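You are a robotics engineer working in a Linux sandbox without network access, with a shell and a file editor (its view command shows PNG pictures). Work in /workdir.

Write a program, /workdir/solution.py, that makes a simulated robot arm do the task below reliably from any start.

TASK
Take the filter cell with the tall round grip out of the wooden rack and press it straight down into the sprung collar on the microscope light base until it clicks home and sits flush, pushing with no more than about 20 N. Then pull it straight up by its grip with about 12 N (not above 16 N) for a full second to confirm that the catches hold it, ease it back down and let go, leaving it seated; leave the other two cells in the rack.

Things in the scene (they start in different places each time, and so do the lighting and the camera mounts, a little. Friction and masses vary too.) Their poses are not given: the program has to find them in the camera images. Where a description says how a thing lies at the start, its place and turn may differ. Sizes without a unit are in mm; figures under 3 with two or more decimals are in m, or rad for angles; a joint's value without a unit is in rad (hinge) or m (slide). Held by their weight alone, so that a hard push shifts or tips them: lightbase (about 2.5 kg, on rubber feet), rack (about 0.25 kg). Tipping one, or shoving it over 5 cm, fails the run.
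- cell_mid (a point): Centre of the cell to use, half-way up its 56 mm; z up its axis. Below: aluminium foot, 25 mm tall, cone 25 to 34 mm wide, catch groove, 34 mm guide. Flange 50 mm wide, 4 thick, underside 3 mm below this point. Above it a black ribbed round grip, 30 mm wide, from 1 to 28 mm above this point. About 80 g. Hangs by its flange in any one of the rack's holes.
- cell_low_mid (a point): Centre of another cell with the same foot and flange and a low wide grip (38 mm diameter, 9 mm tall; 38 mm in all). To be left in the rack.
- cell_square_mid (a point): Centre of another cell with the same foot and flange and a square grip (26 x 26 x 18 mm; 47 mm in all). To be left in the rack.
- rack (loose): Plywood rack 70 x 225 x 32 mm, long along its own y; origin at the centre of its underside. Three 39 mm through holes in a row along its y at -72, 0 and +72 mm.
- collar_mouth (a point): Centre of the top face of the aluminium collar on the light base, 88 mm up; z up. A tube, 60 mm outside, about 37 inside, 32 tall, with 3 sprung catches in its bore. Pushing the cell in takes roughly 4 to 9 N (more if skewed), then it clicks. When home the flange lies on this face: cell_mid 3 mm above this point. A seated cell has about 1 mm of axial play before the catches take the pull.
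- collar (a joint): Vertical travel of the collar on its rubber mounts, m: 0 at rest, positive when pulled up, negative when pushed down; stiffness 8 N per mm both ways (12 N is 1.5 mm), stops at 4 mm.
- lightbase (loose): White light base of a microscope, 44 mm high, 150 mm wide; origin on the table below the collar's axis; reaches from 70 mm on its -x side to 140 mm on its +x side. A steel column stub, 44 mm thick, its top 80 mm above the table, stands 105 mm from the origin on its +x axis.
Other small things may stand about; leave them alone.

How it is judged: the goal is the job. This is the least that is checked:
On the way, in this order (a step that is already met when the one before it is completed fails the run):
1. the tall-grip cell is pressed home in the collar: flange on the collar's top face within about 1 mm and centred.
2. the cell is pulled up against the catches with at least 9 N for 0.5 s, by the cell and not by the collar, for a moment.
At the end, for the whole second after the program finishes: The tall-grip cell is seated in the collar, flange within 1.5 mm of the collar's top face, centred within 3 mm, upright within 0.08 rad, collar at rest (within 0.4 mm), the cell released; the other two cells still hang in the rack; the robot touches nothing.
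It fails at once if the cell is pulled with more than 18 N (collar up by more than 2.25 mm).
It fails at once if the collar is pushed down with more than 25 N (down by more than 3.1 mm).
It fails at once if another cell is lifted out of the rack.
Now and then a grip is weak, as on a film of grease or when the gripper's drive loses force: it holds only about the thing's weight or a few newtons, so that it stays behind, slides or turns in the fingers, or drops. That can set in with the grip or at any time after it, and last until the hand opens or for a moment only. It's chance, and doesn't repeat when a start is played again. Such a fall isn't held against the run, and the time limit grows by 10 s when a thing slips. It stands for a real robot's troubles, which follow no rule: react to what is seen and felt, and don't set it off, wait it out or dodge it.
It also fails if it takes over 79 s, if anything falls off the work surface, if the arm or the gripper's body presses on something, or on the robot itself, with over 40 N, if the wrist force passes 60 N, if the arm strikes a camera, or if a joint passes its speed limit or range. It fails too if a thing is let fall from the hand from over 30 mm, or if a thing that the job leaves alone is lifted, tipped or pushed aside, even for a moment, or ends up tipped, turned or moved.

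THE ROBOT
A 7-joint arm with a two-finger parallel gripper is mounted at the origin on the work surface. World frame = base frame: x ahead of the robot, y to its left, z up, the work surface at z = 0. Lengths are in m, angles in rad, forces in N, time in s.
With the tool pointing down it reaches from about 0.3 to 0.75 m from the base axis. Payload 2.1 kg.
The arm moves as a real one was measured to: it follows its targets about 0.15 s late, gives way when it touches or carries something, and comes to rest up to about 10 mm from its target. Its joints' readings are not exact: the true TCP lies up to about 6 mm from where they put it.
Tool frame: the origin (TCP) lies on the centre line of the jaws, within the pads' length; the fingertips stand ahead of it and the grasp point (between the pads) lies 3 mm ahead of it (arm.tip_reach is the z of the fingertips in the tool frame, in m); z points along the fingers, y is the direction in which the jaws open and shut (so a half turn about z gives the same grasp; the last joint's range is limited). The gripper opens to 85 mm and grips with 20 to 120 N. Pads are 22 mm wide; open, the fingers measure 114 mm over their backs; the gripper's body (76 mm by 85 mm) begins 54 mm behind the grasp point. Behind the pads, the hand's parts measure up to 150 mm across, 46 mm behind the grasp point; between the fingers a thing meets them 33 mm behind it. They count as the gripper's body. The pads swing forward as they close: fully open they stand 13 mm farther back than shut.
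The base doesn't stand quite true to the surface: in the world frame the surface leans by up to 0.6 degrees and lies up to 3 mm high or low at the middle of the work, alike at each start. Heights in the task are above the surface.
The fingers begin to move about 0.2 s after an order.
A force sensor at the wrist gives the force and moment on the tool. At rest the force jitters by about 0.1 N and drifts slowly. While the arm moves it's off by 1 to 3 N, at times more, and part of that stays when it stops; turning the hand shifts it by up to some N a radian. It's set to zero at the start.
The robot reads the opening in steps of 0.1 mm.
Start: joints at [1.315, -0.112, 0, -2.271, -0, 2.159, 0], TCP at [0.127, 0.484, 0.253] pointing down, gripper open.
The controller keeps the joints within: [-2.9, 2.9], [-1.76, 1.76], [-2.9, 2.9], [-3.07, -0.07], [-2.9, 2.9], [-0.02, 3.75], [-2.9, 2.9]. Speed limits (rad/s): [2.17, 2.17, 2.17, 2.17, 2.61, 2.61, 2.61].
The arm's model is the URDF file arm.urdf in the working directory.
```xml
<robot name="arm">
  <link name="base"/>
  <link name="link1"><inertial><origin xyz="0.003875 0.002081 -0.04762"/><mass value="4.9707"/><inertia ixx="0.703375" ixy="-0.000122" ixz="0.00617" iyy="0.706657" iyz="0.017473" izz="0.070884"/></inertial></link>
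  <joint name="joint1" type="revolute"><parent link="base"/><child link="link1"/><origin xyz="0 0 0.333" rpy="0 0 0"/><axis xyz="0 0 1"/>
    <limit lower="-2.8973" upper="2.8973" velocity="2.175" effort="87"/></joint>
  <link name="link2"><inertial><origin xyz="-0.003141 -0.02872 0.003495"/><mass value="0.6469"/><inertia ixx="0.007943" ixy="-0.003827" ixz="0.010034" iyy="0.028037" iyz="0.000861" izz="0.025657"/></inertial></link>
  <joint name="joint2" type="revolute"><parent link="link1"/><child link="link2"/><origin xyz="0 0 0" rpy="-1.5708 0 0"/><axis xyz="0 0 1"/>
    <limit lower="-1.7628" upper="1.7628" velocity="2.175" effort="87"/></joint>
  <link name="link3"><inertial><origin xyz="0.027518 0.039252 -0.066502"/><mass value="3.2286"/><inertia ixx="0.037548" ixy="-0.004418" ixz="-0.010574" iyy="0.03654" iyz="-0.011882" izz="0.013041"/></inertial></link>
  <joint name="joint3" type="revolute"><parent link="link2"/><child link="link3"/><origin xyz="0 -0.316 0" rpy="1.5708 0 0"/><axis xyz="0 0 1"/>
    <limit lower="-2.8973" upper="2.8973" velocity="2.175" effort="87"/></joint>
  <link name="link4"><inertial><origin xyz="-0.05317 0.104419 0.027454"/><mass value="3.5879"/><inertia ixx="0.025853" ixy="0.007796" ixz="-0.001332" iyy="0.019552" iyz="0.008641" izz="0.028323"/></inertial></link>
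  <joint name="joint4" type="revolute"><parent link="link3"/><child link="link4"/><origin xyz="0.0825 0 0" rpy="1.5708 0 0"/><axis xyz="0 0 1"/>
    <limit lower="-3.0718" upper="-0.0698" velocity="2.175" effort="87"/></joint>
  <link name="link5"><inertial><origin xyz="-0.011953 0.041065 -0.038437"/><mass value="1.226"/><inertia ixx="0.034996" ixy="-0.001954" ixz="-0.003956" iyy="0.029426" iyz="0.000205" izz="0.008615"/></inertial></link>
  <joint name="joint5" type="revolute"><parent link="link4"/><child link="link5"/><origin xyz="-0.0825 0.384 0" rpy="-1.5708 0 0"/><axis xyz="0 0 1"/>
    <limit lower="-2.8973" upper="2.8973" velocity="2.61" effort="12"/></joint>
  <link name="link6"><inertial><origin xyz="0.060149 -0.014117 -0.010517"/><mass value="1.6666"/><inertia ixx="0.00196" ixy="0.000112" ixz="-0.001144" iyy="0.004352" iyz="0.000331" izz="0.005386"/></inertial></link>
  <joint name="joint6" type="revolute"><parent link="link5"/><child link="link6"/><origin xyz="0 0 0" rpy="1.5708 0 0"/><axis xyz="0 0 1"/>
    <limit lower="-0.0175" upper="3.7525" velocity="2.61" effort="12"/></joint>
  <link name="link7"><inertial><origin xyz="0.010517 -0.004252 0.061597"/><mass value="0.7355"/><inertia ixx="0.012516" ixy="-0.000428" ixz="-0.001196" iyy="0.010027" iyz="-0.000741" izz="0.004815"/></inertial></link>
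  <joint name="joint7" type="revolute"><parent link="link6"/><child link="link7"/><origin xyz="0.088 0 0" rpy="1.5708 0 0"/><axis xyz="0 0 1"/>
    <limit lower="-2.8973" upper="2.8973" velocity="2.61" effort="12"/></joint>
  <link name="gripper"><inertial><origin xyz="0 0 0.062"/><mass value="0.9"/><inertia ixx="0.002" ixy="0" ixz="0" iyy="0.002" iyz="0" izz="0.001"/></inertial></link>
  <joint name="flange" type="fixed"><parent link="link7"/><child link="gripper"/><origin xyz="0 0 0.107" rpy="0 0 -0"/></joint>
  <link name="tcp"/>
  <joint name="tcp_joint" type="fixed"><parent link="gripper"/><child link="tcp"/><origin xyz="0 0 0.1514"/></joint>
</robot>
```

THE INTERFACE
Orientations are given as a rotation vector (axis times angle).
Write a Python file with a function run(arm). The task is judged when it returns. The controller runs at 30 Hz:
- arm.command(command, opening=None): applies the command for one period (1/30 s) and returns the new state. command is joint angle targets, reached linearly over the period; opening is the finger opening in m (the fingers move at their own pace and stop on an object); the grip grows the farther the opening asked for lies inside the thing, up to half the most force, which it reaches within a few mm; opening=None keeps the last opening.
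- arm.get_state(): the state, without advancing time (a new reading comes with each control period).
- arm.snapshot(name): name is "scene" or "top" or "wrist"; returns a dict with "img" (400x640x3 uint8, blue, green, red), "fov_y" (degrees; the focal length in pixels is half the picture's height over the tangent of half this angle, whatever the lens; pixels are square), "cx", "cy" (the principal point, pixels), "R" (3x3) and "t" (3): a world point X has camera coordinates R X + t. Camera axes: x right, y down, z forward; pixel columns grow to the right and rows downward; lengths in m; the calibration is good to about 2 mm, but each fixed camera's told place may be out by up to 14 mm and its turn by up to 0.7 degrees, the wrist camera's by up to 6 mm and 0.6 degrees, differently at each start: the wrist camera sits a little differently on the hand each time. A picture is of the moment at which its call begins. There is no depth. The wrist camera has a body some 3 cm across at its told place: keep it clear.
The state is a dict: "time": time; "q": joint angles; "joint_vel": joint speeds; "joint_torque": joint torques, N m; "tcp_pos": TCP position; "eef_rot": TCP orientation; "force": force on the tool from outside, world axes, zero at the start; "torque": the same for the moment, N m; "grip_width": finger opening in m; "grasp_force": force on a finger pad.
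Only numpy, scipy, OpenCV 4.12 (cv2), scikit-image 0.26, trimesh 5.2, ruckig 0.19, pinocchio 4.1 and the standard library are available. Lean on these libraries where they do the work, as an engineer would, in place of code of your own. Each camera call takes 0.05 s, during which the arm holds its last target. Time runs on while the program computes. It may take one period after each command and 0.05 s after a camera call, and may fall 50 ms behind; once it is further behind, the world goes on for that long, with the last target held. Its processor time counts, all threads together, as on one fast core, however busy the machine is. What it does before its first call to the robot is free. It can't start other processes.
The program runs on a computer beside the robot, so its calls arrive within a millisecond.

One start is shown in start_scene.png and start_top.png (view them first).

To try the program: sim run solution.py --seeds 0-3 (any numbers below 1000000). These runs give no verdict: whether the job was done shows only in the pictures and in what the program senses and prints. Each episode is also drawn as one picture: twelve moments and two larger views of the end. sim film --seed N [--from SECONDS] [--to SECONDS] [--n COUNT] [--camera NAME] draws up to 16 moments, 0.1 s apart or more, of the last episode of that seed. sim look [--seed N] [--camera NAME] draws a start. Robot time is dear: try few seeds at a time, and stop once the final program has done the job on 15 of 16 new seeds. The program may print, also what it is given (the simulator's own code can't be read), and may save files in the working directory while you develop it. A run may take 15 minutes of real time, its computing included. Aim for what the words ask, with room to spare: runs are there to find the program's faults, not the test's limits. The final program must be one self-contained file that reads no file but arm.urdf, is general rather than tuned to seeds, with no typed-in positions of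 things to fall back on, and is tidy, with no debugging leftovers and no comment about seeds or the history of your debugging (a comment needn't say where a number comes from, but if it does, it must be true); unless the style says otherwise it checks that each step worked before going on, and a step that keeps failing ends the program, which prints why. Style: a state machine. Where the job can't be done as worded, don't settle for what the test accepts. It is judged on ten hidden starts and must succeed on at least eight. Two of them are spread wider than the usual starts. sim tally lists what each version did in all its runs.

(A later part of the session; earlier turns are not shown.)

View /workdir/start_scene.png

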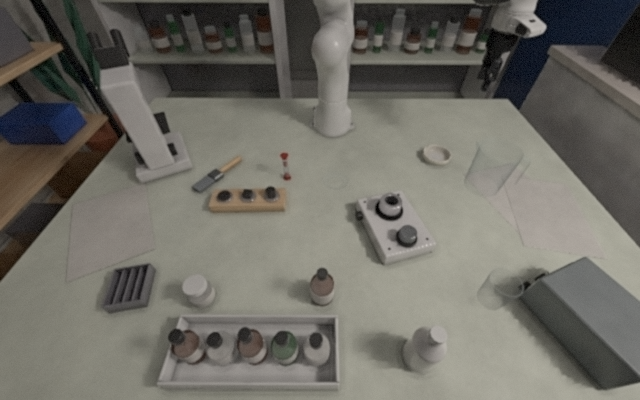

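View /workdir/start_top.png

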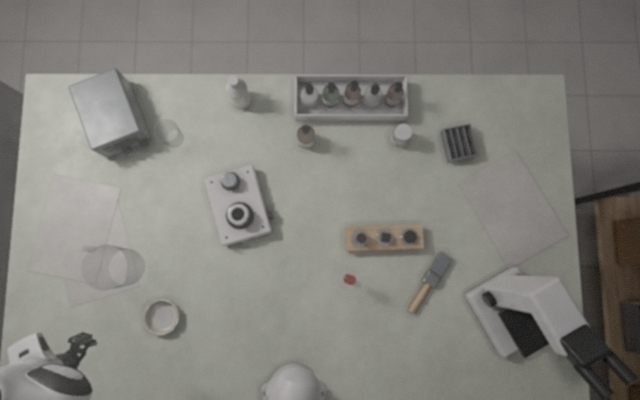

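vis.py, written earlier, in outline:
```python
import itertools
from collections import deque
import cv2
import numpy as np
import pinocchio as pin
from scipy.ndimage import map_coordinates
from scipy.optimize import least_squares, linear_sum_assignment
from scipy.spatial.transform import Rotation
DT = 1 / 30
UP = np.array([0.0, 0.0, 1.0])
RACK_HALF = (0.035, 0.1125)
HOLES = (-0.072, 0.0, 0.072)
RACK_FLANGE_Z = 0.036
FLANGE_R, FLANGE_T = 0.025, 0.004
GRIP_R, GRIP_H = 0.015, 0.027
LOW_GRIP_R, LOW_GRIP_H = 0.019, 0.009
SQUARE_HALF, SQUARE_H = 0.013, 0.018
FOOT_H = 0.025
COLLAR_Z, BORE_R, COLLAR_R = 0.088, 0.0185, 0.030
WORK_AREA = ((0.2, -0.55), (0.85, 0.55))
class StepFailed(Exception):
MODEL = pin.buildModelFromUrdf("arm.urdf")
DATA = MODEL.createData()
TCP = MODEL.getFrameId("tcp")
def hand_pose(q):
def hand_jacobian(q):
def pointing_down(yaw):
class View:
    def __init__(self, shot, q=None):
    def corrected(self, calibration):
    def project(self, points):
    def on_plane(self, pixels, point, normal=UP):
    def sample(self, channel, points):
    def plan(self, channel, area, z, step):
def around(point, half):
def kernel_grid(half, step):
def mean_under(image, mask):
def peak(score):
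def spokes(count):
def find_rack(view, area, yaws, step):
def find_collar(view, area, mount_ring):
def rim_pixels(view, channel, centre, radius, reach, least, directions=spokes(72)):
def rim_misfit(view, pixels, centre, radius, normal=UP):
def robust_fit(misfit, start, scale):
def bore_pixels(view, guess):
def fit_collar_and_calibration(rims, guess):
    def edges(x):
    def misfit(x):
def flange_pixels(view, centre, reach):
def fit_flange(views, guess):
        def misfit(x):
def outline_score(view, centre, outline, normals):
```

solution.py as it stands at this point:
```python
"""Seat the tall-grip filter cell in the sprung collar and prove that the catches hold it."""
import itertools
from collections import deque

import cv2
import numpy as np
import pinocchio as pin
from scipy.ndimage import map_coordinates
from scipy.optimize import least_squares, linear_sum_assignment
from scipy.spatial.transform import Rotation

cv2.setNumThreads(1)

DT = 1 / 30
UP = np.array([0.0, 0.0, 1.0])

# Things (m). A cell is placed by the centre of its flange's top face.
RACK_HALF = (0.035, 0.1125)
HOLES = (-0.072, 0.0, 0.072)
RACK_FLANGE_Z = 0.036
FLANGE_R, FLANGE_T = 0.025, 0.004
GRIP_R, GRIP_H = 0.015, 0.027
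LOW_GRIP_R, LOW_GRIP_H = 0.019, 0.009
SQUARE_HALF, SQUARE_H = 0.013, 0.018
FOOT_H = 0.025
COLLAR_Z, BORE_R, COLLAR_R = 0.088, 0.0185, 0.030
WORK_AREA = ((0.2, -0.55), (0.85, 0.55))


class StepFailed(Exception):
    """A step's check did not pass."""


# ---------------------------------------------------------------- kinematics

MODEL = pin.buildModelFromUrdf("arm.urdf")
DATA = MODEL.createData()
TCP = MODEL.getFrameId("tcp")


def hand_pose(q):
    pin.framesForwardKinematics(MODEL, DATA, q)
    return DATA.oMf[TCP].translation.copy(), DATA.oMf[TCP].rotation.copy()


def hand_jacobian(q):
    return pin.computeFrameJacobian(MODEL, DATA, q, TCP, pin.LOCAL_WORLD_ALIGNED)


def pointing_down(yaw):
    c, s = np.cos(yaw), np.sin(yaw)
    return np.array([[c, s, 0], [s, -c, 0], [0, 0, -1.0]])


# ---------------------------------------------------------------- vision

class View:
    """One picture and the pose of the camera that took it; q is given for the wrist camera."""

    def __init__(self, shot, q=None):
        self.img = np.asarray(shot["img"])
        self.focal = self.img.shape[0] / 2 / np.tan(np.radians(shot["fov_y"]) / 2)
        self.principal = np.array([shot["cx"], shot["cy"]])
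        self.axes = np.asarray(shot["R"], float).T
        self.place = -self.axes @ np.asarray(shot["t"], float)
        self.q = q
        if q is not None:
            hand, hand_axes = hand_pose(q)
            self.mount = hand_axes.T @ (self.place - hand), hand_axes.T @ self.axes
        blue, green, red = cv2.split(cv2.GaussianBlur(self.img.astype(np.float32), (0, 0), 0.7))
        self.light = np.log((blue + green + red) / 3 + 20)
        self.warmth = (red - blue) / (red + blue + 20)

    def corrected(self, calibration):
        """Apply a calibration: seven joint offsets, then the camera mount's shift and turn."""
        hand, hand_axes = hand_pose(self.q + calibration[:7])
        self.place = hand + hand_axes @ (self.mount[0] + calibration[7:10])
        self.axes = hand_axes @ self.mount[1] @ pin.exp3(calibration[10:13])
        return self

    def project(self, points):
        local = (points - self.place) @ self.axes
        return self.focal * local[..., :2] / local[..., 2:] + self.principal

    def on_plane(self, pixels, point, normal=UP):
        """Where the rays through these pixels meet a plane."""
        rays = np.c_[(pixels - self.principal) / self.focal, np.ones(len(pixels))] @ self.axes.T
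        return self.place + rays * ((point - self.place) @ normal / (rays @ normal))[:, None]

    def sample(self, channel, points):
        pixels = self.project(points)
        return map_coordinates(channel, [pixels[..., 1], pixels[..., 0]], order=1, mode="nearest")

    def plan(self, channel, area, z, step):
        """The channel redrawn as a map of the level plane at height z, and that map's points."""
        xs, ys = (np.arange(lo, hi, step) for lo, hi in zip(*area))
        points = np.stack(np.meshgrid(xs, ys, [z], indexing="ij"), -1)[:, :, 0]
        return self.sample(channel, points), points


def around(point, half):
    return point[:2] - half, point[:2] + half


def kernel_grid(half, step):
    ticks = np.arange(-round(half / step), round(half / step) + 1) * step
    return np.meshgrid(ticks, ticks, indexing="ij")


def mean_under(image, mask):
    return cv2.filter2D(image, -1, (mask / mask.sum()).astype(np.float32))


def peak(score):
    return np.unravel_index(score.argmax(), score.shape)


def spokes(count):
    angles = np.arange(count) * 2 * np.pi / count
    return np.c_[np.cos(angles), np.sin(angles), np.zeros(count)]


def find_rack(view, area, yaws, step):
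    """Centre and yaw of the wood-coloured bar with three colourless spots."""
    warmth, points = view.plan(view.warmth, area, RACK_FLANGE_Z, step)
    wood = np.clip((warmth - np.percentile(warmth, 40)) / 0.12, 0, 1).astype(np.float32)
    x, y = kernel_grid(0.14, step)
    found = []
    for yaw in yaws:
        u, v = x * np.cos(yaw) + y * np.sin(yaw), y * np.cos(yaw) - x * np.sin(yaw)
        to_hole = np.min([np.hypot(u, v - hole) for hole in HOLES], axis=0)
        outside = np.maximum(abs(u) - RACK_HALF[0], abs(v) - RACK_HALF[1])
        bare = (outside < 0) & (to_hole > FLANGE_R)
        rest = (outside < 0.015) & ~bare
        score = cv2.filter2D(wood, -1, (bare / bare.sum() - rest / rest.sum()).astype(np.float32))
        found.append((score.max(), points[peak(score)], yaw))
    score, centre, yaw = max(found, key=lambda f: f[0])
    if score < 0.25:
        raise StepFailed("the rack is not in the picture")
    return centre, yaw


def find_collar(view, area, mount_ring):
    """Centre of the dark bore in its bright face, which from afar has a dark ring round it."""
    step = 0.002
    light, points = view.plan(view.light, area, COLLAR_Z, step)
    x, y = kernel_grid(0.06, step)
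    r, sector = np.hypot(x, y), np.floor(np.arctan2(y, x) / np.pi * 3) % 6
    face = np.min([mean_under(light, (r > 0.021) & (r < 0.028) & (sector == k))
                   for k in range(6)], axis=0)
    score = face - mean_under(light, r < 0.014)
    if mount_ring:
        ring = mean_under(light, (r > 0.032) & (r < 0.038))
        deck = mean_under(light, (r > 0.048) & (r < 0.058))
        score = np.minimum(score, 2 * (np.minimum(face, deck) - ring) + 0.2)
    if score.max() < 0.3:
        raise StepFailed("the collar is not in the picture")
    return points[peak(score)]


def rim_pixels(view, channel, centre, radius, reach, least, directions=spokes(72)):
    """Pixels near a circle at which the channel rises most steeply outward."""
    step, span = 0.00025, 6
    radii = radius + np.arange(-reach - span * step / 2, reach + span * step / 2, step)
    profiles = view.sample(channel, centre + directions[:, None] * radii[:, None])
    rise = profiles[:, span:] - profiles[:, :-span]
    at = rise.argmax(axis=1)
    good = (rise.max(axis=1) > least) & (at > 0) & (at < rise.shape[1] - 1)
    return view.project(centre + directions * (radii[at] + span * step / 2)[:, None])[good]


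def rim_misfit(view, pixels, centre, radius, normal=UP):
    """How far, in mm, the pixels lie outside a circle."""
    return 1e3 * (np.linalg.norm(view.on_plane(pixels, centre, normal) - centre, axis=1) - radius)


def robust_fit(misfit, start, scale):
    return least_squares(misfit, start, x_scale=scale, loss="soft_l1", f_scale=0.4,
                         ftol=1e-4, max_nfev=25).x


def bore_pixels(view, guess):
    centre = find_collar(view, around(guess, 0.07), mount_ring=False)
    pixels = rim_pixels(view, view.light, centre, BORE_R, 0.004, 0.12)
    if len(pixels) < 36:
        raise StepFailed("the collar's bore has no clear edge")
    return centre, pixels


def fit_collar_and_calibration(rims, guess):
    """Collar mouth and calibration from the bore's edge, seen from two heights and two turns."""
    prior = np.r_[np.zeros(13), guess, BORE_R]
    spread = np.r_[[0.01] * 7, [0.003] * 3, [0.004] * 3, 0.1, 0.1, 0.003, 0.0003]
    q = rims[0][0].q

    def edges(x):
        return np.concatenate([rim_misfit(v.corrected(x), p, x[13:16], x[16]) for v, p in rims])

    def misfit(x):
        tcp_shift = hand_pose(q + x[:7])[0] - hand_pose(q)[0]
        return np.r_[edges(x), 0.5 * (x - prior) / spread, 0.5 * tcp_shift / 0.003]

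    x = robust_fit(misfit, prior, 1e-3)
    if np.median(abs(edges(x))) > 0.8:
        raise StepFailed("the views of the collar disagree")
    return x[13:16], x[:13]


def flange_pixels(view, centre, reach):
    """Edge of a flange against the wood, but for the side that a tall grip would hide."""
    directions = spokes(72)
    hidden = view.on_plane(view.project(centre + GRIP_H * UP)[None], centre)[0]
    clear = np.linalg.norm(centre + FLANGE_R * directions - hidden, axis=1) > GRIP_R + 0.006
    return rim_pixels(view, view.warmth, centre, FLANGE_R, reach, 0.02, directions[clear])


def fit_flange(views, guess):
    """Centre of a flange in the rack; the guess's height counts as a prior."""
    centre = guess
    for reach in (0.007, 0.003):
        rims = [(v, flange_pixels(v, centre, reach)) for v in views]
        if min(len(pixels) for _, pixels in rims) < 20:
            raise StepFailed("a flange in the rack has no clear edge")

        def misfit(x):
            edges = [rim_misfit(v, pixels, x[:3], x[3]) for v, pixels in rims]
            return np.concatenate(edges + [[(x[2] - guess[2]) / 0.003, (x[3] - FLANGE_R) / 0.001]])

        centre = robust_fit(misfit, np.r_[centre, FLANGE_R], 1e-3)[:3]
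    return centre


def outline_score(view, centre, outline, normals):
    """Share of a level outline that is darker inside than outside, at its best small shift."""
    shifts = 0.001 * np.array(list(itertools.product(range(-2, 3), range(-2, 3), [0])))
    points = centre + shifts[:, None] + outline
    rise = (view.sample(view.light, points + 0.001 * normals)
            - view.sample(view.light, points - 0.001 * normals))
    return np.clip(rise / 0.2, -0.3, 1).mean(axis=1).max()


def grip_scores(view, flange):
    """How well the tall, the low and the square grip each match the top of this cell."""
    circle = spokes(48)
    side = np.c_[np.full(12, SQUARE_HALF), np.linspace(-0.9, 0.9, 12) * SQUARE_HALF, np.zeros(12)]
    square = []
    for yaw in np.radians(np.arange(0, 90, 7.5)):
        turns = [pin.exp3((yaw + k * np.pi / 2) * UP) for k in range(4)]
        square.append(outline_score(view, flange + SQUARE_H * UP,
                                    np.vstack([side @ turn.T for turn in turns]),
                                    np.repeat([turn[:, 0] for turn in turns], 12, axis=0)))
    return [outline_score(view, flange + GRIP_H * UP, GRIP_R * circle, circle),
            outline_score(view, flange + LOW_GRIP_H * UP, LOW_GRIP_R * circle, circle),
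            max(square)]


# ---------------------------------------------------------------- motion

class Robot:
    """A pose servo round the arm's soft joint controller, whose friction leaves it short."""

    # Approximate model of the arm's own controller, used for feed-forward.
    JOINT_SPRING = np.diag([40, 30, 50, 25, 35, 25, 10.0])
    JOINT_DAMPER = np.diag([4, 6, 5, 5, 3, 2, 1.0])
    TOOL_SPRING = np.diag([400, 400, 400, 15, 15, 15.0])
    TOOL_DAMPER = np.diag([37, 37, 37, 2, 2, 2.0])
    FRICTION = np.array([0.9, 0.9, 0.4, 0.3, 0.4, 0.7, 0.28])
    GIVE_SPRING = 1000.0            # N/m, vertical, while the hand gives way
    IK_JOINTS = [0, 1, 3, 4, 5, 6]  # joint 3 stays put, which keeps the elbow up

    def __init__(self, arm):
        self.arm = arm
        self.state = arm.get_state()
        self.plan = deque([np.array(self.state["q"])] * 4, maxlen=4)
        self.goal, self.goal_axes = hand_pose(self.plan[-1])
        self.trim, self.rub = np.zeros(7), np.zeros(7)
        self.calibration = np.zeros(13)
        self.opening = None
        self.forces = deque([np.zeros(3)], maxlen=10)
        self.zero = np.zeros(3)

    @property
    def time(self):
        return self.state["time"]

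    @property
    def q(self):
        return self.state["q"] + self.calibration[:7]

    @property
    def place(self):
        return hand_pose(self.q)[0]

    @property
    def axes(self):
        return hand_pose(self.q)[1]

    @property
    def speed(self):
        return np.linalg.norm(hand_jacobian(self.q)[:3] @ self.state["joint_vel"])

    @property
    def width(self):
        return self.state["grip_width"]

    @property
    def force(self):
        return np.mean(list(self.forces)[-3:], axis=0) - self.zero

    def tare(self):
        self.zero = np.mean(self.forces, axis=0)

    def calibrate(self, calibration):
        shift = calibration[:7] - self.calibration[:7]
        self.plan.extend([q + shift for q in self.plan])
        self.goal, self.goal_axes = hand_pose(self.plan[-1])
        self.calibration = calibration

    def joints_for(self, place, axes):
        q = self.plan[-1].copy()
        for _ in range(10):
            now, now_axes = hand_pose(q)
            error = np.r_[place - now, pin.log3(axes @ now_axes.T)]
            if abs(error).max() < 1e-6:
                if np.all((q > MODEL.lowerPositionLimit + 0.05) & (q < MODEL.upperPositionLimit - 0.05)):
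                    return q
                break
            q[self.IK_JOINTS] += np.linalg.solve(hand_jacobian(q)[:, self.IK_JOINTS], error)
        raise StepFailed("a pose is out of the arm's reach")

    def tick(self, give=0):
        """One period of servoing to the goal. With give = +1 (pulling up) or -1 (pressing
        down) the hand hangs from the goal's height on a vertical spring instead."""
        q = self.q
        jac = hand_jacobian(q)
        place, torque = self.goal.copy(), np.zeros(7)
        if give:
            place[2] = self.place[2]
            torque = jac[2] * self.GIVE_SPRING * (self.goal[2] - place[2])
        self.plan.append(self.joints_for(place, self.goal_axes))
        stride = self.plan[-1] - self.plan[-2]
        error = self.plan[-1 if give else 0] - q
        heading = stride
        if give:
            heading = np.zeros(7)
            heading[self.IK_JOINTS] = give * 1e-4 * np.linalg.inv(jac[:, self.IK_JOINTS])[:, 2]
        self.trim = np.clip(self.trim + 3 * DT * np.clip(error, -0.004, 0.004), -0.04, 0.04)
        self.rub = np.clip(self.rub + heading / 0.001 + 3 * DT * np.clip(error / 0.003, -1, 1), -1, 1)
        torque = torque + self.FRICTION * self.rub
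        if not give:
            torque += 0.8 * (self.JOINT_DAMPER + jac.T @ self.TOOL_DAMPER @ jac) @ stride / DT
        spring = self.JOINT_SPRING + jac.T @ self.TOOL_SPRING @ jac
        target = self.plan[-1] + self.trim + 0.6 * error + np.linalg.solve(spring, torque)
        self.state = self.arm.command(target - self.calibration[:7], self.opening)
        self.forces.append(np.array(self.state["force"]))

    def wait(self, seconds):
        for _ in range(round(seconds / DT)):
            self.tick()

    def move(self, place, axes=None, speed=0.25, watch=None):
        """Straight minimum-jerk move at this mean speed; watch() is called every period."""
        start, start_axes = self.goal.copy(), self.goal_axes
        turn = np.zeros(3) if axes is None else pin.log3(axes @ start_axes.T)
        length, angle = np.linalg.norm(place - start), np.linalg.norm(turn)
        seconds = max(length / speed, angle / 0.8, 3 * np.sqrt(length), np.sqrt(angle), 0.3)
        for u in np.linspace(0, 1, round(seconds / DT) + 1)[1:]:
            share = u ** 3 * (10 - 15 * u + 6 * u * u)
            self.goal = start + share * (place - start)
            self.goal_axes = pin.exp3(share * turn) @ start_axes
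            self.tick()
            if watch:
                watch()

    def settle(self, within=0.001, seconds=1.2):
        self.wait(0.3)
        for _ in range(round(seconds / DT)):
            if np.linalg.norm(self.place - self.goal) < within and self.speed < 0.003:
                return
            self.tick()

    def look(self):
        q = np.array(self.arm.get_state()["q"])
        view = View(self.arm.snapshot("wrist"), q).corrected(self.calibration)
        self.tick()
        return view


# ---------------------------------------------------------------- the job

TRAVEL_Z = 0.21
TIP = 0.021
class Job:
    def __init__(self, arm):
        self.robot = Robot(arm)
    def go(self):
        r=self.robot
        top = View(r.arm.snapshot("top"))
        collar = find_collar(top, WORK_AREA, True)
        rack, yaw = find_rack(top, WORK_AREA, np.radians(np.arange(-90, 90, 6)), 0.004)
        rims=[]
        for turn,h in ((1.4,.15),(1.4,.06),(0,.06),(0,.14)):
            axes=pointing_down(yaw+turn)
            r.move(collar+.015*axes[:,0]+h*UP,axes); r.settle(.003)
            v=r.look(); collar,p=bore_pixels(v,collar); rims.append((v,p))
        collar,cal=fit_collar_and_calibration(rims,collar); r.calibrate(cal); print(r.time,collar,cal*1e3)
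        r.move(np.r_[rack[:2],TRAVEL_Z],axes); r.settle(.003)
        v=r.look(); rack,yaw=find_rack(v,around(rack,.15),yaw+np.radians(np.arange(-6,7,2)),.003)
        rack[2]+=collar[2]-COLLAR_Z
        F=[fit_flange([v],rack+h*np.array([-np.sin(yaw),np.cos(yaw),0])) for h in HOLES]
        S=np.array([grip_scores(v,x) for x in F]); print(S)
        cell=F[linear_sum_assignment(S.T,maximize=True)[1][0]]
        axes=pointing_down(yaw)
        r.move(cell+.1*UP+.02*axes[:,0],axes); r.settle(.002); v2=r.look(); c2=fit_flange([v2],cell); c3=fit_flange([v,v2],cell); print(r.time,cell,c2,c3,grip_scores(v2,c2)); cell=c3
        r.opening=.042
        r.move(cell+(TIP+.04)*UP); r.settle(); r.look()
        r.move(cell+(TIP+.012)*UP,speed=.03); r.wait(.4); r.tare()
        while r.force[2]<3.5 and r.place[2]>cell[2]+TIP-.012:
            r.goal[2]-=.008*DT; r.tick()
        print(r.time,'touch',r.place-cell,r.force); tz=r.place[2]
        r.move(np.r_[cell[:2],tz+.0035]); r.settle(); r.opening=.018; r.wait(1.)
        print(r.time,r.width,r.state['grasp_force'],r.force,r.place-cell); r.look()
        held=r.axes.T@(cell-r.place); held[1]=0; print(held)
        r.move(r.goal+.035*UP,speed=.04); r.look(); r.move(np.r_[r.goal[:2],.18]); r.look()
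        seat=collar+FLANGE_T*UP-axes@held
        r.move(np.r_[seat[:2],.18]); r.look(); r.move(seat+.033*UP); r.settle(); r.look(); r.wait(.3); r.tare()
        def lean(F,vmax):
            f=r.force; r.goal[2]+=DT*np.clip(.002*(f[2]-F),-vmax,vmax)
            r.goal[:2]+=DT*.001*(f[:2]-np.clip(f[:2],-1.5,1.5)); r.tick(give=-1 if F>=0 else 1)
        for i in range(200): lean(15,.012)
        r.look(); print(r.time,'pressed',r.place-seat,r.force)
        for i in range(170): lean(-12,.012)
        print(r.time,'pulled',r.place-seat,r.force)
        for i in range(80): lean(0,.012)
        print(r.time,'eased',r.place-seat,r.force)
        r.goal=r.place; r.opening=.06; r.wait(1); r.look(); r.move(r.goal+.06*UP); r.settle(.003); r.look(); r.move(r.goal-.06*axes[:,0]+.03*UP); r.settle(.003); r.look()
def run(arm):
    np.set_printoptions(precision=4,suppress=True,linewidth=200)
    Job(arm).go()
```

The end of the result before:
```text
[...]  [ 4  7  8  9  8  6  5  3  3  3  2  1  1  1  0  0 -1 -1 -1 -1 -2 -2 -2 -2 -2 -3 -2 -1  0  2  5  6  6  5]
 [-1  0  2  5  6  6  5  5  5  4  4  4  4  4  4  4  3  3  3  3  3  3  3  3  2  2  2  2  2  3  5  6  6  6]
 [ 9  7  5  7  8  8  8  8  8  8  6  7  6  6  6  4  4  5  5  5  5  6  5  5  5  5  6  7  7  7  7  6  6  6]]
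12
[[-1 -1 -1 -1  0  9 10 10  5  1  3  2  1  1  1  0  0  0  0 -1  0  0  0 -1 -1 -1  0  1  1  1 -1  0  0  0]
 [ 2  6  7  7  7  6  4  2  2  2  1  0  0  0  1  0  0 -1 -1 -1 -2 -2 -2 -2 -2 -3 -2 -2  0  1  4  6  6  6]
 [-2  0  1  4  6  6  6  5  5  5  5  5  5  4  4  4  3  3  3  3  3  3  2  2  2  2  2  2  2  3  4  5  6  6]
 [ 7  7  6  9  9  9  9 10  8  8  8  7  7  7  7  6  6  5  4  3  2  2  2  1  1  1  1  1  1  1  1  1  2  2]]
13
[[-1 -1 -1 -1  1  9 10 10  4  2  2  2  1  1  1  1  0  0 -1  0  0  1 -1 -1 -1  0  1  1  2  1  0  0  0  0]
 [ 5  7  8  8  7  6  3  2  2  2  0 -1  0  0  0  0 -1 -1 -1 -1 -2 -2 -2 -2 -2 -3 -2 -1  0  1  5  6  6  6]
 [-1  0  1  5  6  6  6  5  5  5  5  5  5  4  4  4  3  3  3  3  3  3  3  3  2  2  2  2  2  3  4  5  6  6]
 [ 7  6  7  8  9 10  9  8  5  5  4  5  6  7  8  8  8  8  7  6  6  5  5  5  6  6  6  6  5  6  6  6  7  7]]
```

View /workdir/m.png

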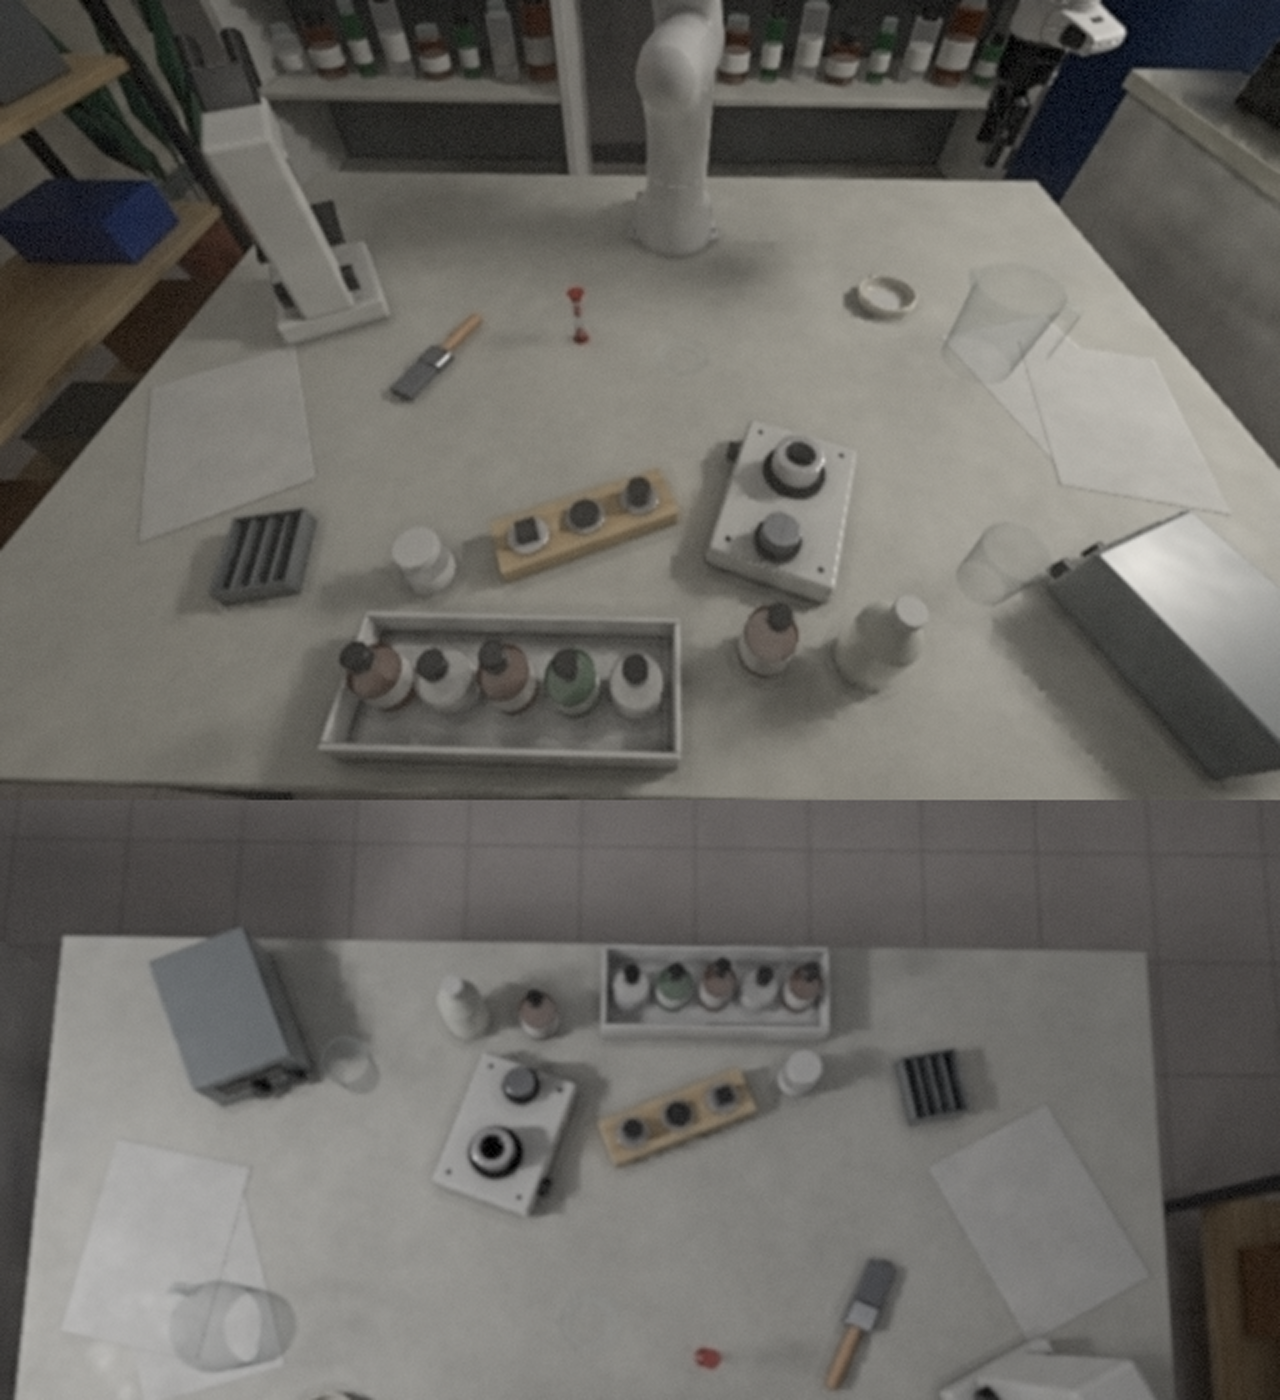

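```bash
cd /workdir; cat > t6.py <<'E'
from vis import *
import pickle,glob
D=pickle.load(open(sorted(glob.glob('d/start*'))[1],'rb')); a,b=View(D['scene']),View(D['top'])
for n,p,q in (('hourglass',(288,147),(354,279)),('brown',(390,307),(267,99)),('jar',(208,275),(401,133)),('wash',(455,306),(228,93)),('collar',(400,227),(245,174)),('tray',(245,327),(360,84)),('jug',(508,145),(103,259))):
    print(n,least_squares(lambda x:np.r_[a.project(x)-p,b.project(x)-q],[.5,0,.1]).x.round(3))
E
python3 t6.py; for s in 10 11 12 13 14 15 16 17 18 19 20 21; do sim look --seed $s --camera top; done | awk '{print $2}' > l.txt; python3 -c "
import cv2,numpy as np
I=[cv2.imread(l.strip())[50:350,80:560] for l in open('l.txt')]
cv2.imwrite('m.png',np.vstack([np.hstack(I[i:i+4]) for i in (0,4,8)]))"
```

View /workdir/m.png

```text
hourglass [ 0.314 -0.157  0.109]
brown [0.813 0.088 0.131]
jar [ 0.732 -0.297  0.076]
wash [0.82  0.196 0.163]
collar [0.604 0.148 0.101]
tray [ 0.857 -0.177  0.135]
jug [0.359 0.492 0.173]
```

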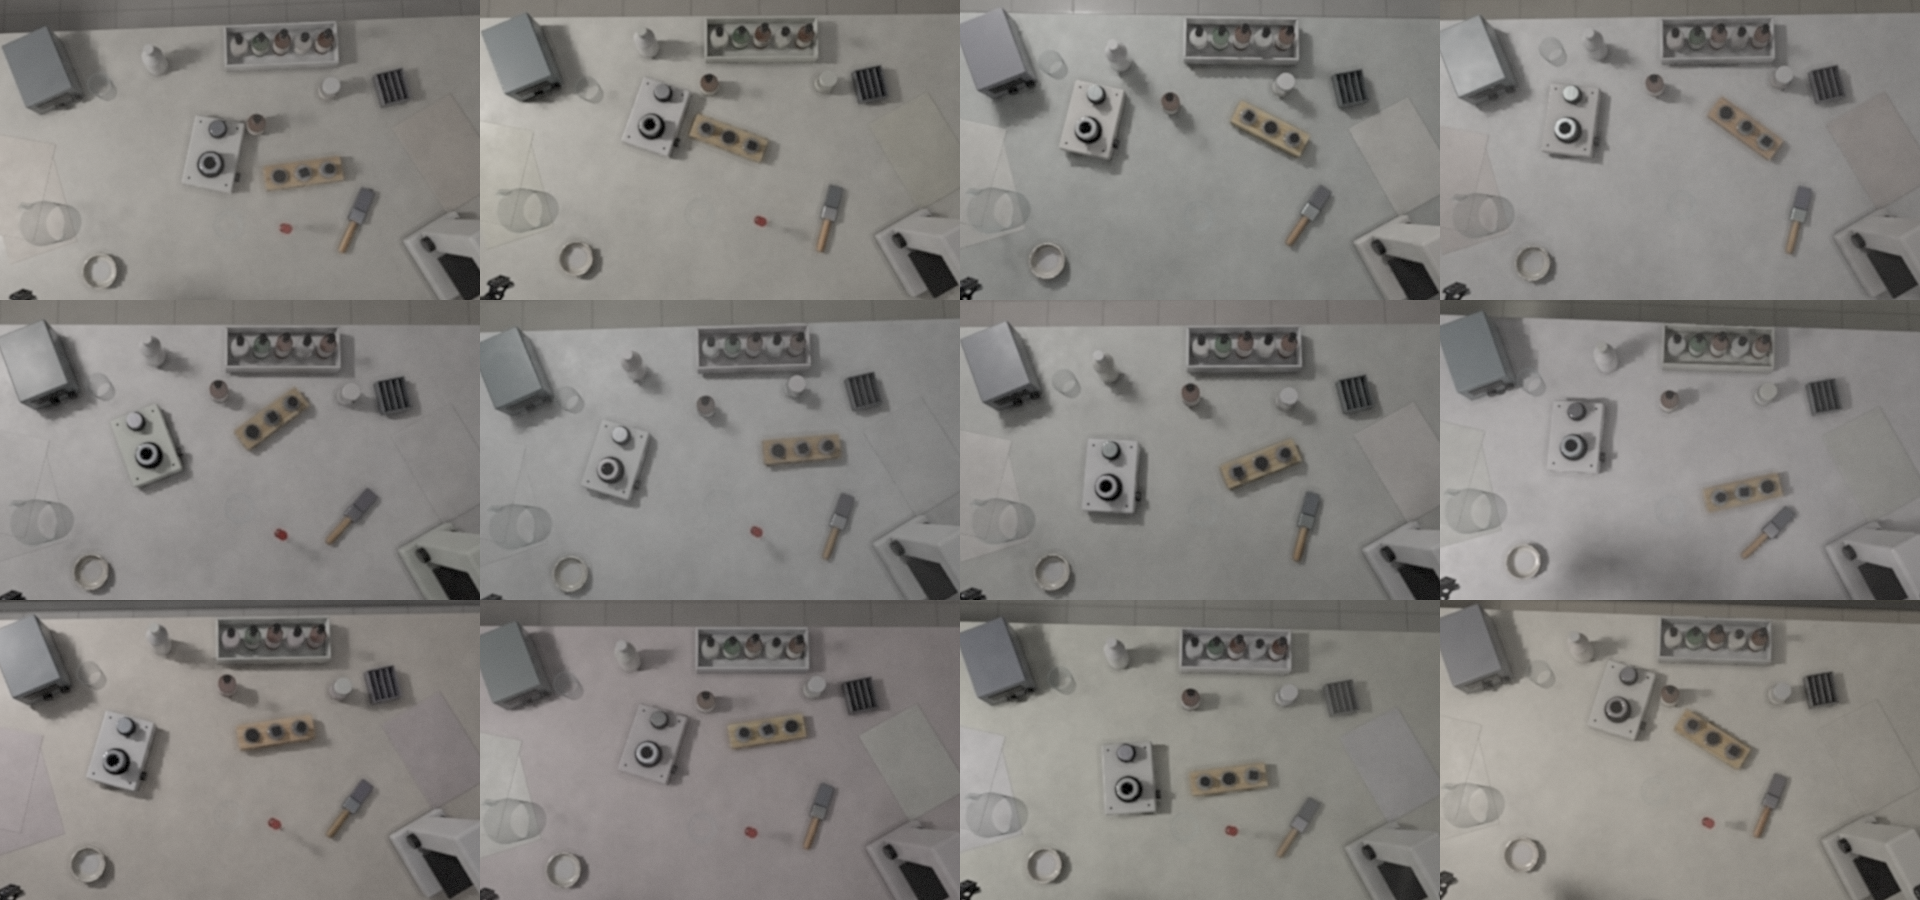

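```bash
cd /workdir; python3 - <<'E'
v=open('vis.py').read(); m=open('mot.py').read()
def rep(s,a,b):
    assert s.count(a)==1,a
    return s.replace(a,b)
def between(s,a,b,new):
    i=s.index(a); j=s.index(b,i); return s[:i]+new+s[j:]
v=rep(v,'''            edges = [rim_misfit(v, pixels, x[:3], x[3]) for v, pixels in rims]
''','''            edges = [np.minimum(rim_misfit(v, pixels, x[:3], x[3]),
                                rim_misfit(v, pixels, x[:3] - FLANGE_T * UP, x[3]))
                     for v, pixels in rims]
''')
v=rep(v,'def rim_misfit(view, pixels, centre, radius, normal=UP):','def rim_misfit(view, pixels, centre, radius):')
v=rep(v,'view.on_plane(pixels, centre, normal)','view.on_plane(pixels, centre[2])')
v=rep(v,'[None], centre)[0]','[None], centre[2])[0]')
v=rep(v,'def on_plane(self, pixels, point, normal=UP):','def on_plane(self, pixels, z):')
v=rep(v,'meet a plane.','meet the level plane at height z.')
v=rep(v,'((point - self.place) @ normal / (rays @ normal))[:, None]','(z - self.place[2]) / rays[:, 2:]')
v+='''

def grip_rise(view, flange, lowest, highest):
    """How far above its expected place the tall grip shows, or None if it doesn't. The view
    must be oblique: the measure is the edge of the grip's top on the side away from the camera."""
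    away = (flange - view.place) * [1, 1, 0]
    circle = spokes(72)
    arc = circle[circle @ away > 0.55 * np.linalg.norm(away)]
    rises = np.arange(lowest, highest, 0.00025)
    points = flange + (GRIP_H + rises)[:, None, None] * UP + GRIP_R * arc
    contrast = (view.sample(view.light, points + 0.0008 * arc)
                - view.sample(view.light, points - 0.0008 * arc))
    score = np.clip(contrast / 0.2, -0.3, 1).mean(axis=1)
    if score.max() < 0.65:
        return None
    return np.median(rises[score > 0.9 * score.max()])
'''
m=between(m,'    def tick','    def wait','''    def tick(self, give=False):
        """One period of servoing to the goal. With give, the hand hangs from the goal's height
        on a vertical spring, and stops correcting its pose while it touches something."""
        q = self.q
        jac = hand_jacobian(q)
        place = np.r_[self.goal[:2], self.place[2]] if give else self.goal
        self.plan.append(self.joints_for(place, self.goal_axes))
        if give:
            stride, error = np.zeros(7), self.plan[-1] - q
        else:
            stride, error = self.plan[-1] - self.plan[-2], self.plan[0] - q
        if not (give and np.linalg.norm(self.force) > 2.5):
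            self.trim = np.clip(self.trim + 3 * DT * np.clip(error, -0.004, 0.004), -0.04, 0.04)
            self.rub = np.clip(self.rub + stride / 0.001 + 3 * DT * np.clip(error / 0.003, -1, 1), -1, 1)
        spring = self.JOINT_SPRING + jac.T @ self.TOOL_SPRING @ jac
        damper = self.JOINT_DAMPER + jac.T @ self.TOOL_DAMPER @ jac
        torque = (self.FRICTION * self.rub + 0.8 * damper @ stride / DT
                  + jac[2] * self.GIVE_SPRING * (self.goal[2] - place[2]))
        target = self.plan[-1] + self.trim + 0.6 * error + np.linalg.solve(spring, torque)
        self.state = self.arm.command(target - self.calibration[:7], self.opening)
        self.forces.append(np.array(self.state["force"]))

    def lean(self, push, speed=0.012):
        """One period of seeking this downward push (N; negative pulls), yielding sideways."""
        force = self.force
        sideways = force[:2] - np.clip(force[:2], -1.5, 1.5)
        self.goal = self.goal + DT * np.r_[0.001 * sideways, np.clip(0.002 * (force[2] - push), -speed, speed)]
        self.tick(give=True)

    def unload(self):
        """Drop the vertical spring's tension."""
        self.goal = np.r_[self.goal[:2], self.place[2]]

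''')
m=rep(m,'''    def look(self):''','''    def look(self):
        """A wrist picture; the arm holds its last target meanwhile."""''')
m=between(m,'        view = View(self.arm.snap','        return view','        return View(self.arm.snapshot("wrist"), q).corrected(self.calibration)\n').replace('        return view\n','')
m=rep(m,'''    def wait(self, seconds):
        for _ in range(round(seconds / DT)):
            self.tick()''','''    def wait(self, seconds, give=False):
        for _ in periods(seconds):
            self.tick(give)''')
m=rep(m,'for _ in range(round(seconds / DT)):','for _ in periods(seconds):')
m=rep(m,'class Robot:','''def periods(seconds):
    return range(round(seconds / DT))


class Robot:''')
open('vis.py','w').write(v);open('mot.py','w').write(m)
E
cat > job.py <<'E'


# ---------------------------------------------------------------- the job

TRAVEL_Z = 0.205         # TCP height at which a carried cell clears the bottles on the bench
TIP = 0.020              # fingertips ahead of the TCP at the opening AJAR
AJAR, SHUT = 0.042, 0.018
HELD_WIDTH = (0.026, 0.032)
TOUCH_N, PRESS_N, MOST_PRESS_N, PULL_N = 3.0, 14.0, 18.0, 12.0
PULL_SECONDS = 1.3
COLLAR_SPRING = 8000.0
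TRIES = 3


class Job:
    """Each state is a method that returns the next state, or raises StepFailed."""

    def __init__(self, arm):
        self.robot = Robot(arm)
        self.rack = self.collar = None
        self.axes = None         # the hand's working orientation: jaws along the rack
        self.cell = None         # where the cell was last seen or felt
        self.rack_view = None
        self.held = None         # the cell in the tool frame, as gripped
        self.rise_as_gripped = None
        self.slide = 0.0         # how far it has since slid out of the fingers
        self.at_collar = False
        self.proven = False

    def run(self):
        after_failure = {
            self.survey: self.survey, self.locate_collar: self.locate_collar,
            self.identify: self.identify, self.aim: self.identify,
            self.grip: self.let_go, self.lift: self.set_down, self.carry: self.let_go,
            self.press: self.back_off, self.back_off: self.set_down, self.pull: self.set_down,
            self.set_down: self.let_go, self.let_go: self.let_go, self.inspect: self.inspect}
        failures = Counter()
        state = self.survey
        while state:
            try:
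                state = state()
            except StepFailed as why:
                print(f"{self.robot.time:.1f} s, {state.__name__}: {why}")
                failures[state] += 1
                if failures[state] == TRIES:
                    print(f"Stopped: '{state.__name__}' failed {TRIES} times, last because {why}.")
                    self.robot.unload()
                    self.robot.wait(0.5, give=True)
                    return
                state = after_failure[state]
        print(f"Done at {self.robot.time:.1f} s: the cell is seated and held the pull.")

    # -- helpers

    @property
    def seat(self):
        return self.collar + FLANGE_T * UP

    def holding(self):
        return self.robot.width > HELD_WIDTH[0] - 0.002

    def check_holding(self):
        if not self.holding():
            raise StepFailed("the cell has left the fingers")

    def check_clear(self):
        if np.linalg.norm(self.robot.force) > 10:
            self.robot.goal = self.robot.place
            raise StepFailed("the hand met something on its way")

    def check_carrying(self):
        self.check_holding()
        self.check_clear()

    def cell_in_hand(self):
        return self.robot.place + self.robot.axes @ self.held - self.slide * UP

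    def measure_slide(self):
        """Update how far the cell has slid in the fingers, if the picture shows it."""
        self.check_holding()
        view = self.robot.look()
        rise = grip_rise(view, self.cell_in_hand() + (self.slide + self.rise_as_gripped) * UP, -0.026, 0.005)
        if rise is not None:
            self.slide = -rise
        print('DBG slide', self.robot.time, rise)

    def travel(self, place, axes, watch=None):
        """Go up to the travel height first unless the move is short."""
        robot = self.robot
        if robot.goal[2] < TRAVEL_Z - 0.01 and np.linalg.norm((place - robot.goal)[:2]) > 0.1:
            robot.move(np.r_[robot.goal[:2], TRAVEL_Z], watch=watch)
        robot.move(place, axes, watch=watch)

    def feel_down(self, lowest, speed=0.012):
        """Lower the hand until it bears on something; False if it doesn't."""
        robot = self.robot
        while robot.force[2] < TOUCH_N:
            if robot.place[2] < lowest or robot.goal[2] < lowest - 0.02:
                return False
            robot.lean(PRESS_N, speed)
        return True

    # -- states

    def survey(self):
        top = View(self.robot.arm.snapshot("top"))
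        self.collar = find_collar(top, WORK_AREA, mount_ring=True)
        self.rack, yaw = find_rack(top, WORK_AREA, np.radians(np.arange(-90, 90, 6)), 0.004)
        self.axes = pointing_down(yaw)
        return self.locate_collar

    def locate_collar(self):
        robot, rims = self.robot, []
        for turn, height in ((1.4, 0.15), (1.4, 0.06), (0, 0.06), (0, 0.14)):
            axes = pin.exp3(turn * UP) @ self.axes
            robot.move(self.collar + 0.015 * axes[:, 0] + height * UP, axes)
            robot.settle(0.003)
            view = robot.look()
            self.collar, pixels = bore_pixels(view, self.collar)
            rims.append((view, pixels))
        self.collar, calibration = fit_collar_and_calibration(rims, self.collar)
        robot.calibrate(calibration)
        print('DBG cal', self.collar*1e3, calibration*1e3)
        return self.identify

    def identify(self):
        robot = self.robot
        self.travel(np.r_[self.rack[:2], TRAVEL_Z], self.axes)
        robot.settle(0.003)
        view = self.rack_view = robot.look()
        yaws = np.arctan2(self.axes[1, 0], self.axes[0, 0]) + np.radians(np.arange(-6, 7, 2))
        self.rack, yaw = find_rack(view, around(self.rack, 0.15), yaws, 0.003)
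        self.rack[2] += self.collar[2] - COLLAR_Z
        self.axes = pointing_down(yaw)
        cells = [fit_flange([view], self.rack + hole * self.axes[:, 1]) for hole in HOLES]
        scores = np.array([grip_scores(view, cell) for cell in cells]).T
        tall = linear_sum_assignment(scores, maximize=True)[1][0]
        print('DBG id', scores.ravel(), tall)
        if scores[0, tall] < 0.5:
            raise StepFailed("no cell in the rack has the tall round grip")
        self.cell = cells[tall]
        return self.aim

    def aim(self):
        robot = self.robot
        robot.move(self.cell + 0.015 * self.axes[:, 0] + 0.09 * UP, self.axes)
        robot.settle(0.002)
        view = robot.look()
        self.cell = fit_flange([self.rack_view, view] if self.held is None else [view], self.cell)
        scores = grip_scores(view, self.cell)
        print('DBG aim', self.cell*1e3, np.array(scores))
        if np.argmax(scores) != 0 or scores[0] < 0.5:
            raise StepFailed("from close by this is not the tall-grip cell")
        return self.grip

    def grip(self):
        """Feel for the flange with the fingertips, back off a little and close on the grip."""
        robot = self.robot
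        robot.opening = AJAR
        robot.move(self.cell + (TIP + GRIP_H + 0.015) * UP, self.axes)
        robot.settle(0.0015)
        robot.tare()
        robot.move(self.cell + (TIP + 0.009) * UP, speed=0.04, watch=self.check_clear)
        robot.wait(0.15)
        if not self.feel_down(self.cell[2] + TIP - 0.018):
            raise StepFailed("the fingertips found no flange")
        print('DBG touch', robot.time, (robot.place-self.cell-TIP*UP)*1e3)
        flange = np.r_[self.cell[:2], robot.place[2] - TIP]
        robot.unload()
        robot.move(flange + (TIP + 0.0035) * UP)
        robot.settle(seconds=0.5)
        robot.opening = SHUT
        robot.wait(0.8, give=True)
        if not HELD_WIDTH[0] < robot.width < HELD_WIDTH[1]:
            raise StepFailed(f"the fingers closed to {robot.width * 1e3:.0f} mm, not on the 30 mm grip")
        self.held = robot.axes.T @ (flange - robot.place) * [1, 0, 1]
        self.slide = 0.0
        self.rise_as_gripped = grip_rise(robot.look(), self.cell_in_hand(), -0.008, 0.008) or 0.0
        print('DBG grip', robot.time, robot.width, self.held*1e3, self.rise_as_gripped, robot.force)
        return self.press if self.at_collar else self.lift

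    def lift(self):
        robot = self.robot
        robot.move(robot.goal + (FOOT_H + 0.005) * UP, speed=0.04, watch=self.check_carrying)
        robot.wait(0.1)
        self.measure_slide()
        if self.slide > 0.004:
            raise StepFailed(f"the cell slid {self.slide * 1e3:.0f} mm in the fingers")
        return self.carry

    def carry(self):
        robot = self.robot
        over = self.seat - self.axes @ self.held
        self.travel(np.r_[over[:2], TRAVEL_Z], self.axes, watch=self.check_carrying)
        self.at_collar = True
        self.measure_slide()
        robot.move(over + (FOOT_H + 0.008 + self.slide) * UP, watch=self.check_carrying)
        robot.settle(seconds=0.8)
        robot.tare()
        return self.press

    def press(self):
        robot = self.robot
        self.proven = False
        for push in (PRESS_N, MOST_PRESS_N):
            self.bear_down(push)
            self.measure_slide()
            proud = self.cell_in_hand()[2] - self.seat[2] + robot.force[2] / COLLAR_SPRING
            print('DBG press', robot.time, proud*1e3, robot.force, (self.cell_in_hand()-self.seat)*1e3)
            if proud < 0.004:
                return self.pull
        raise StepFailed(f"the cell stopped {proud * 1e3:.0f} mm short of home")

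    def bear_down(self, push):
        robot, steady = self.robot, 0
        for _ in periods(7):
            robot.lean(push)
            self.check_holding()
            steady = steady + DT if robot.force[2] > push - 1.5 else 0
            if steady > 0.4:
                return
        raise StepFailed("the cell met no firm stop")

    def back_off(self):
        """Draw the cell clear of the collar and find the bore afresh, from beside it."""
        robot = self.robot
        for _ in periods(5):
            self.check_holding()
            if self.cell_in_hand()[2] > self.seat[2] + FOOT_H + 0.005:
                break
            robot.lean(-8, speed=0.02)
        else:
            raise StepFailed("the cell doesn't come out again")
        robot.unload()
        robot.move(self.seat + 0.05 * self.axes[:, 0] + 0.1 * UP, watch=self.check_carrying)
        robot.settle(0.003)
        view = robot.look()
        guess, pixels = bore_pixels(view, self.collar)
        self.collar[:2] = robust_fit(
            lambda xy: rim_misfit(view, pixels, np.r_[xy, self.collar[2]], BORE_R), guess[:2], 1e-3)
        return self.carry

    def pull(self):
        robot = self.robot
        pressed_z, strongest, pulls = robot.place[2], 0.0, []
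        for _ in periods(6):
            robot.lean(-PULL_N)
            pull = -robot.force[2]
            strongest = max(strongest, pull)
            if robot.place[2] > pressed_z + 0.011 or (strongest > 6 and pull < strongest - 4):
                robot.unload()
                raise StepFailed(f"the grip or the catches gave way at {strongest:.0f} N")
            pulls = pulls + [pull] if abs(pull - PULL_N) < 1.2 else []
            if len(pulls) * DT >= PULL_SECONDS:
                print(f"The catches held {np.mean(pulls):.1f} N (peak {strongest:.1f} N) for {len(pulls) * DT:.1f} s.")
                print('DBG pull', robot.time, (robot.place[2]-pressed_z)*1e3, robot.force)
                self.proven = True
                return self.set_down
        raise StepFailed("the pull didn't steady")

    def set_down(self):
        """Ease the cell down until the collar or the rack bears it."""
        robot = self.robot
        rest = self.seat if self.at_collar else self.cell
        lowest = rest[2] + TIP - 0.008
        if self.holding() and not self.feel_down(lowest, 0.012 if self.at_collar else 0.02):
            raise StepFailed("nothing bears the cell")
        return self.let_go

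    def let_go(self):
        robot = self.robot
        robot.unload()
        robot.opening = AJAR + 0.008
        robot.wait(0.7, give=True)
        if robot.width < AJAR:
            raise StepFailed("the fingers didn't open")
        robot.move(robot.goal + 0.045 * UP)
        return self.inspect if self.at_collar else self.aim

    def inspect(self):
        robot = self.robot
        robot.move(self.seat - 0.01 * self.axes[:, 0] + 0.075 * UP, self.axes)
        robot.settle(0.003)
        proud = grip_rise(robot.look(), self.seat, -0.006, 0.022)
        print('DBG inspect', proud)
        if proud is None:
            raise StepFailed("the cell is not in the collar")
        if self.proven and proud < 0.004:
            return None
        self.cell = self.seat + proud * UP
        return self.grip


def run(arm):
    np.set_printoptions(precision=2,suppress=True,linewidth=200) # DBG
    Job(arm).run()
E
sed -i 's/from collections import deque/from collections import Counter, deque/' vis.py
cat > mk.sh <<'E'
cat vis.py mot.py job.py | grep -v DBG > solution.py; cat vis.py mot.py job.py rec.py > dev.py
E
sh mk.sh; sim run dev.py --seeds 1-4
```

```text
seed 1: ran (36.7 s, 0.1 s of it while the program computed)
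  peaks (forces smoothed over 0.04 s; joint_speed as a share of its limit): {'wrist_N': 13.09, 'joint_speed': 0.58}
  printed:
    DBG cal [547.57 221.47  90.33] [-2.31  0.48 -1.01 -3.82 13.48  5.77  5.81 -0.16 -1.99  2.36  9.94  6.45  1.52]
    DBG id [0.2  0.48 0.7  0.93 0.65 0.51 0.41 0.76 0.53] 2
    DBG aim [ 514.43 -187.3    33.83] [0.9  0.56 0.51]
    DBG touch 16.2167 [-2.38  0.81  1.52]
    DBG grip 18.1167 0.02827 [ 0.57  0.   24.  ] -0.004624999999999997 [0.17 0.03 0.93]
    DBG slide 19.0333 -0.00024999999999997594
    DBG slide 22.05 2.42861286636753e-17
    DBG slide 28.0 0.0001250000000000244
    DBG press 28.0 0.6502158028666655 [-0.68 -0.57 13.79] [ 0.63 -0.31 -1.07]
    The catches held 11.7 N (peak 12.1 N) for 1.3 s.
    DBG pull 31.55 5.833846187099645 [ -0.78  -0.65 -11.88]
    DBG inspect -0.004249999999999999
    Done at 35.4 s: the cell is seated and held the pull.
    d/r_96675.pkl
seed 2: ran (38.55 s, 0.12 s of it while the program computed)
  peaks (forces smoothed over 0.04 s; joint_speed as a share of its limit): {'wrist_N': 13.09, 'joint_speed': 0.57}
  printed:
    DBG cal [439.67 238.84  90.09] [-1.16  3.99 -3.89 -2.71 18.1   0.75 -0.04 -1.83  1.82  2.15  6.7  -3.5  -0.42]
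    DBG id [0.45 0.86 0.64 0.79 0.52 0.56 0.51 0.74 0.88] 1
    DBG aim [ 575.4  -277.48   36.49] [0.79 0.58 0.64]
    DBG touch 17.3 [-0.04 -0.02 -3.53]
    DBG grip 19.2 0.02816 [ 0.37 -0.   24.56] -0.003374999999999996 [0.11 0.31 0.28]
    DBG slide 20.1167 2.42861286636753e-17
    DBG slide 23.4 -0.00012499999999997582
    DBG slide 29.3833 -0.00012499999999997582
    DBG press 29.3833 -0.9806864300870733 [-0.84 -0.79 13.68] [ 0.24  0.74 -2.69]
    The catches held 11.8 N (peak 12.1 N) for 1.3 s.
    DBG pull 33.1667 5.668563329249809 [ -1.58  -1.59 -12.02]
    DBG inspect -0.0029999999999999975
    Done at 37.2 s: the cell is seated and held the pull.
    d/r_01201.pkl
seed 3: ran (39.42 s, 0.12 s of it while the program computed)
  peaks (forces smoothed over 0.04 s; joint_speed as a share of its limit): {'wrist_N': 13.2, 'joint_speed': 0.57}
  printed:
    DBG cal [549.49 191.04  90.76] [-1.62  6.13 -3.34 -2.47 18.82  1.52  1.1   2.52  2.01  2.84  7.24  3.87  1.02]
    DBG id [0.41 0.63 0.9  0.9  0.44 0.64 0.5  0.95 0.54] 2
    DBG aim [ 381.63 -251.12   30.89] [0.97 0.59 0.49]
    DBG touch 17.6333 [-2.21  1.63  1.16]
    DBG grip 19.5 0.02827 [ 0.62  0.   23.98] -0.002124999999999995 [-0.27 -0.15  0.45]
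    DBG slide 20.4167 0.0002500000000000245
    DBG slide 23.5667 0.0003750000000000246
    DBG slide 29.8167 0.0006250000000000248
    DBG press 29.8167 -2.649955942055435 [ 0.05 -0.62 13.83] [ 1.41  0.35 -4.38]
    The catches held 11.8 N (peak 12.0 N) for 1.3 s.
    DBG pull 33.5 5.855309619318849 [ -1.51  -1.66 -11.97]
    DBG inspect -0.004249999999999999
    Done at 38.1 s: the cell is seated and held the pull.
    d/r_53425.pkl
seed 4: ran (38.38 s, 0.12 s of it while the program computed)
  peaks (forces smoothed over 0.04 s; joint_speed as a share of its limit): {'wrist_N': 12.89, 'joint_speed': 0.58}
  printed:
    DBG cal [620.76 278.91  88.94] [-1.2   2.51 -4.24 -2.64 19.01  2.38  2.82  3.51  1.17  0.99  8.25  0.56  0.65]
    DBG id [0.48 0.81 0.31 0.42 0.44 0.97 0.84 0.72 0.47] 1
    DBG aim [ 494.65 -288.66   33.66] [0.78 0.47 0.63]
    DBG touch 17.1 [-1.95  0.91  0.  ]
    DBG grip 18.9667 0.02827 [ 0.26  0.   23.89] -0.006374999999999999 [-0.28 -0.16  0.95]
    DBG slide 19.8833 -0.00012499999999997582
    DBG slide 23.3 -0.00012499999999997582
    DBG slide 29.05 -0.00012499999999997582
    DBG press 29.05 1.52423071434819 [-0.67 -0.31 13.77] [ 0.5  -0.23 -0.2 ]
    The catches held 11.9 N (peak 12.1 N) for 1.3 s.
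    DBG pull 32.6333 5.971168586127618 [ -1.67  -0.44 -12.04]
    DBG inspect -0.004874999999999999
    Done at 37.0 s: the cell is seated and held the pull.
    d/r_18605.pkl
seed 1 drawn, picture: /workdir/pics/film_12_1.png
seed 2 drawn, picture: /workdir/pics/film_12_2.png
seed 3 drawn, picture: /workdir/pics/film_12_3.png
seed 4 drawn, picture: /workdir/pics/film_12_4.png
4 run
```

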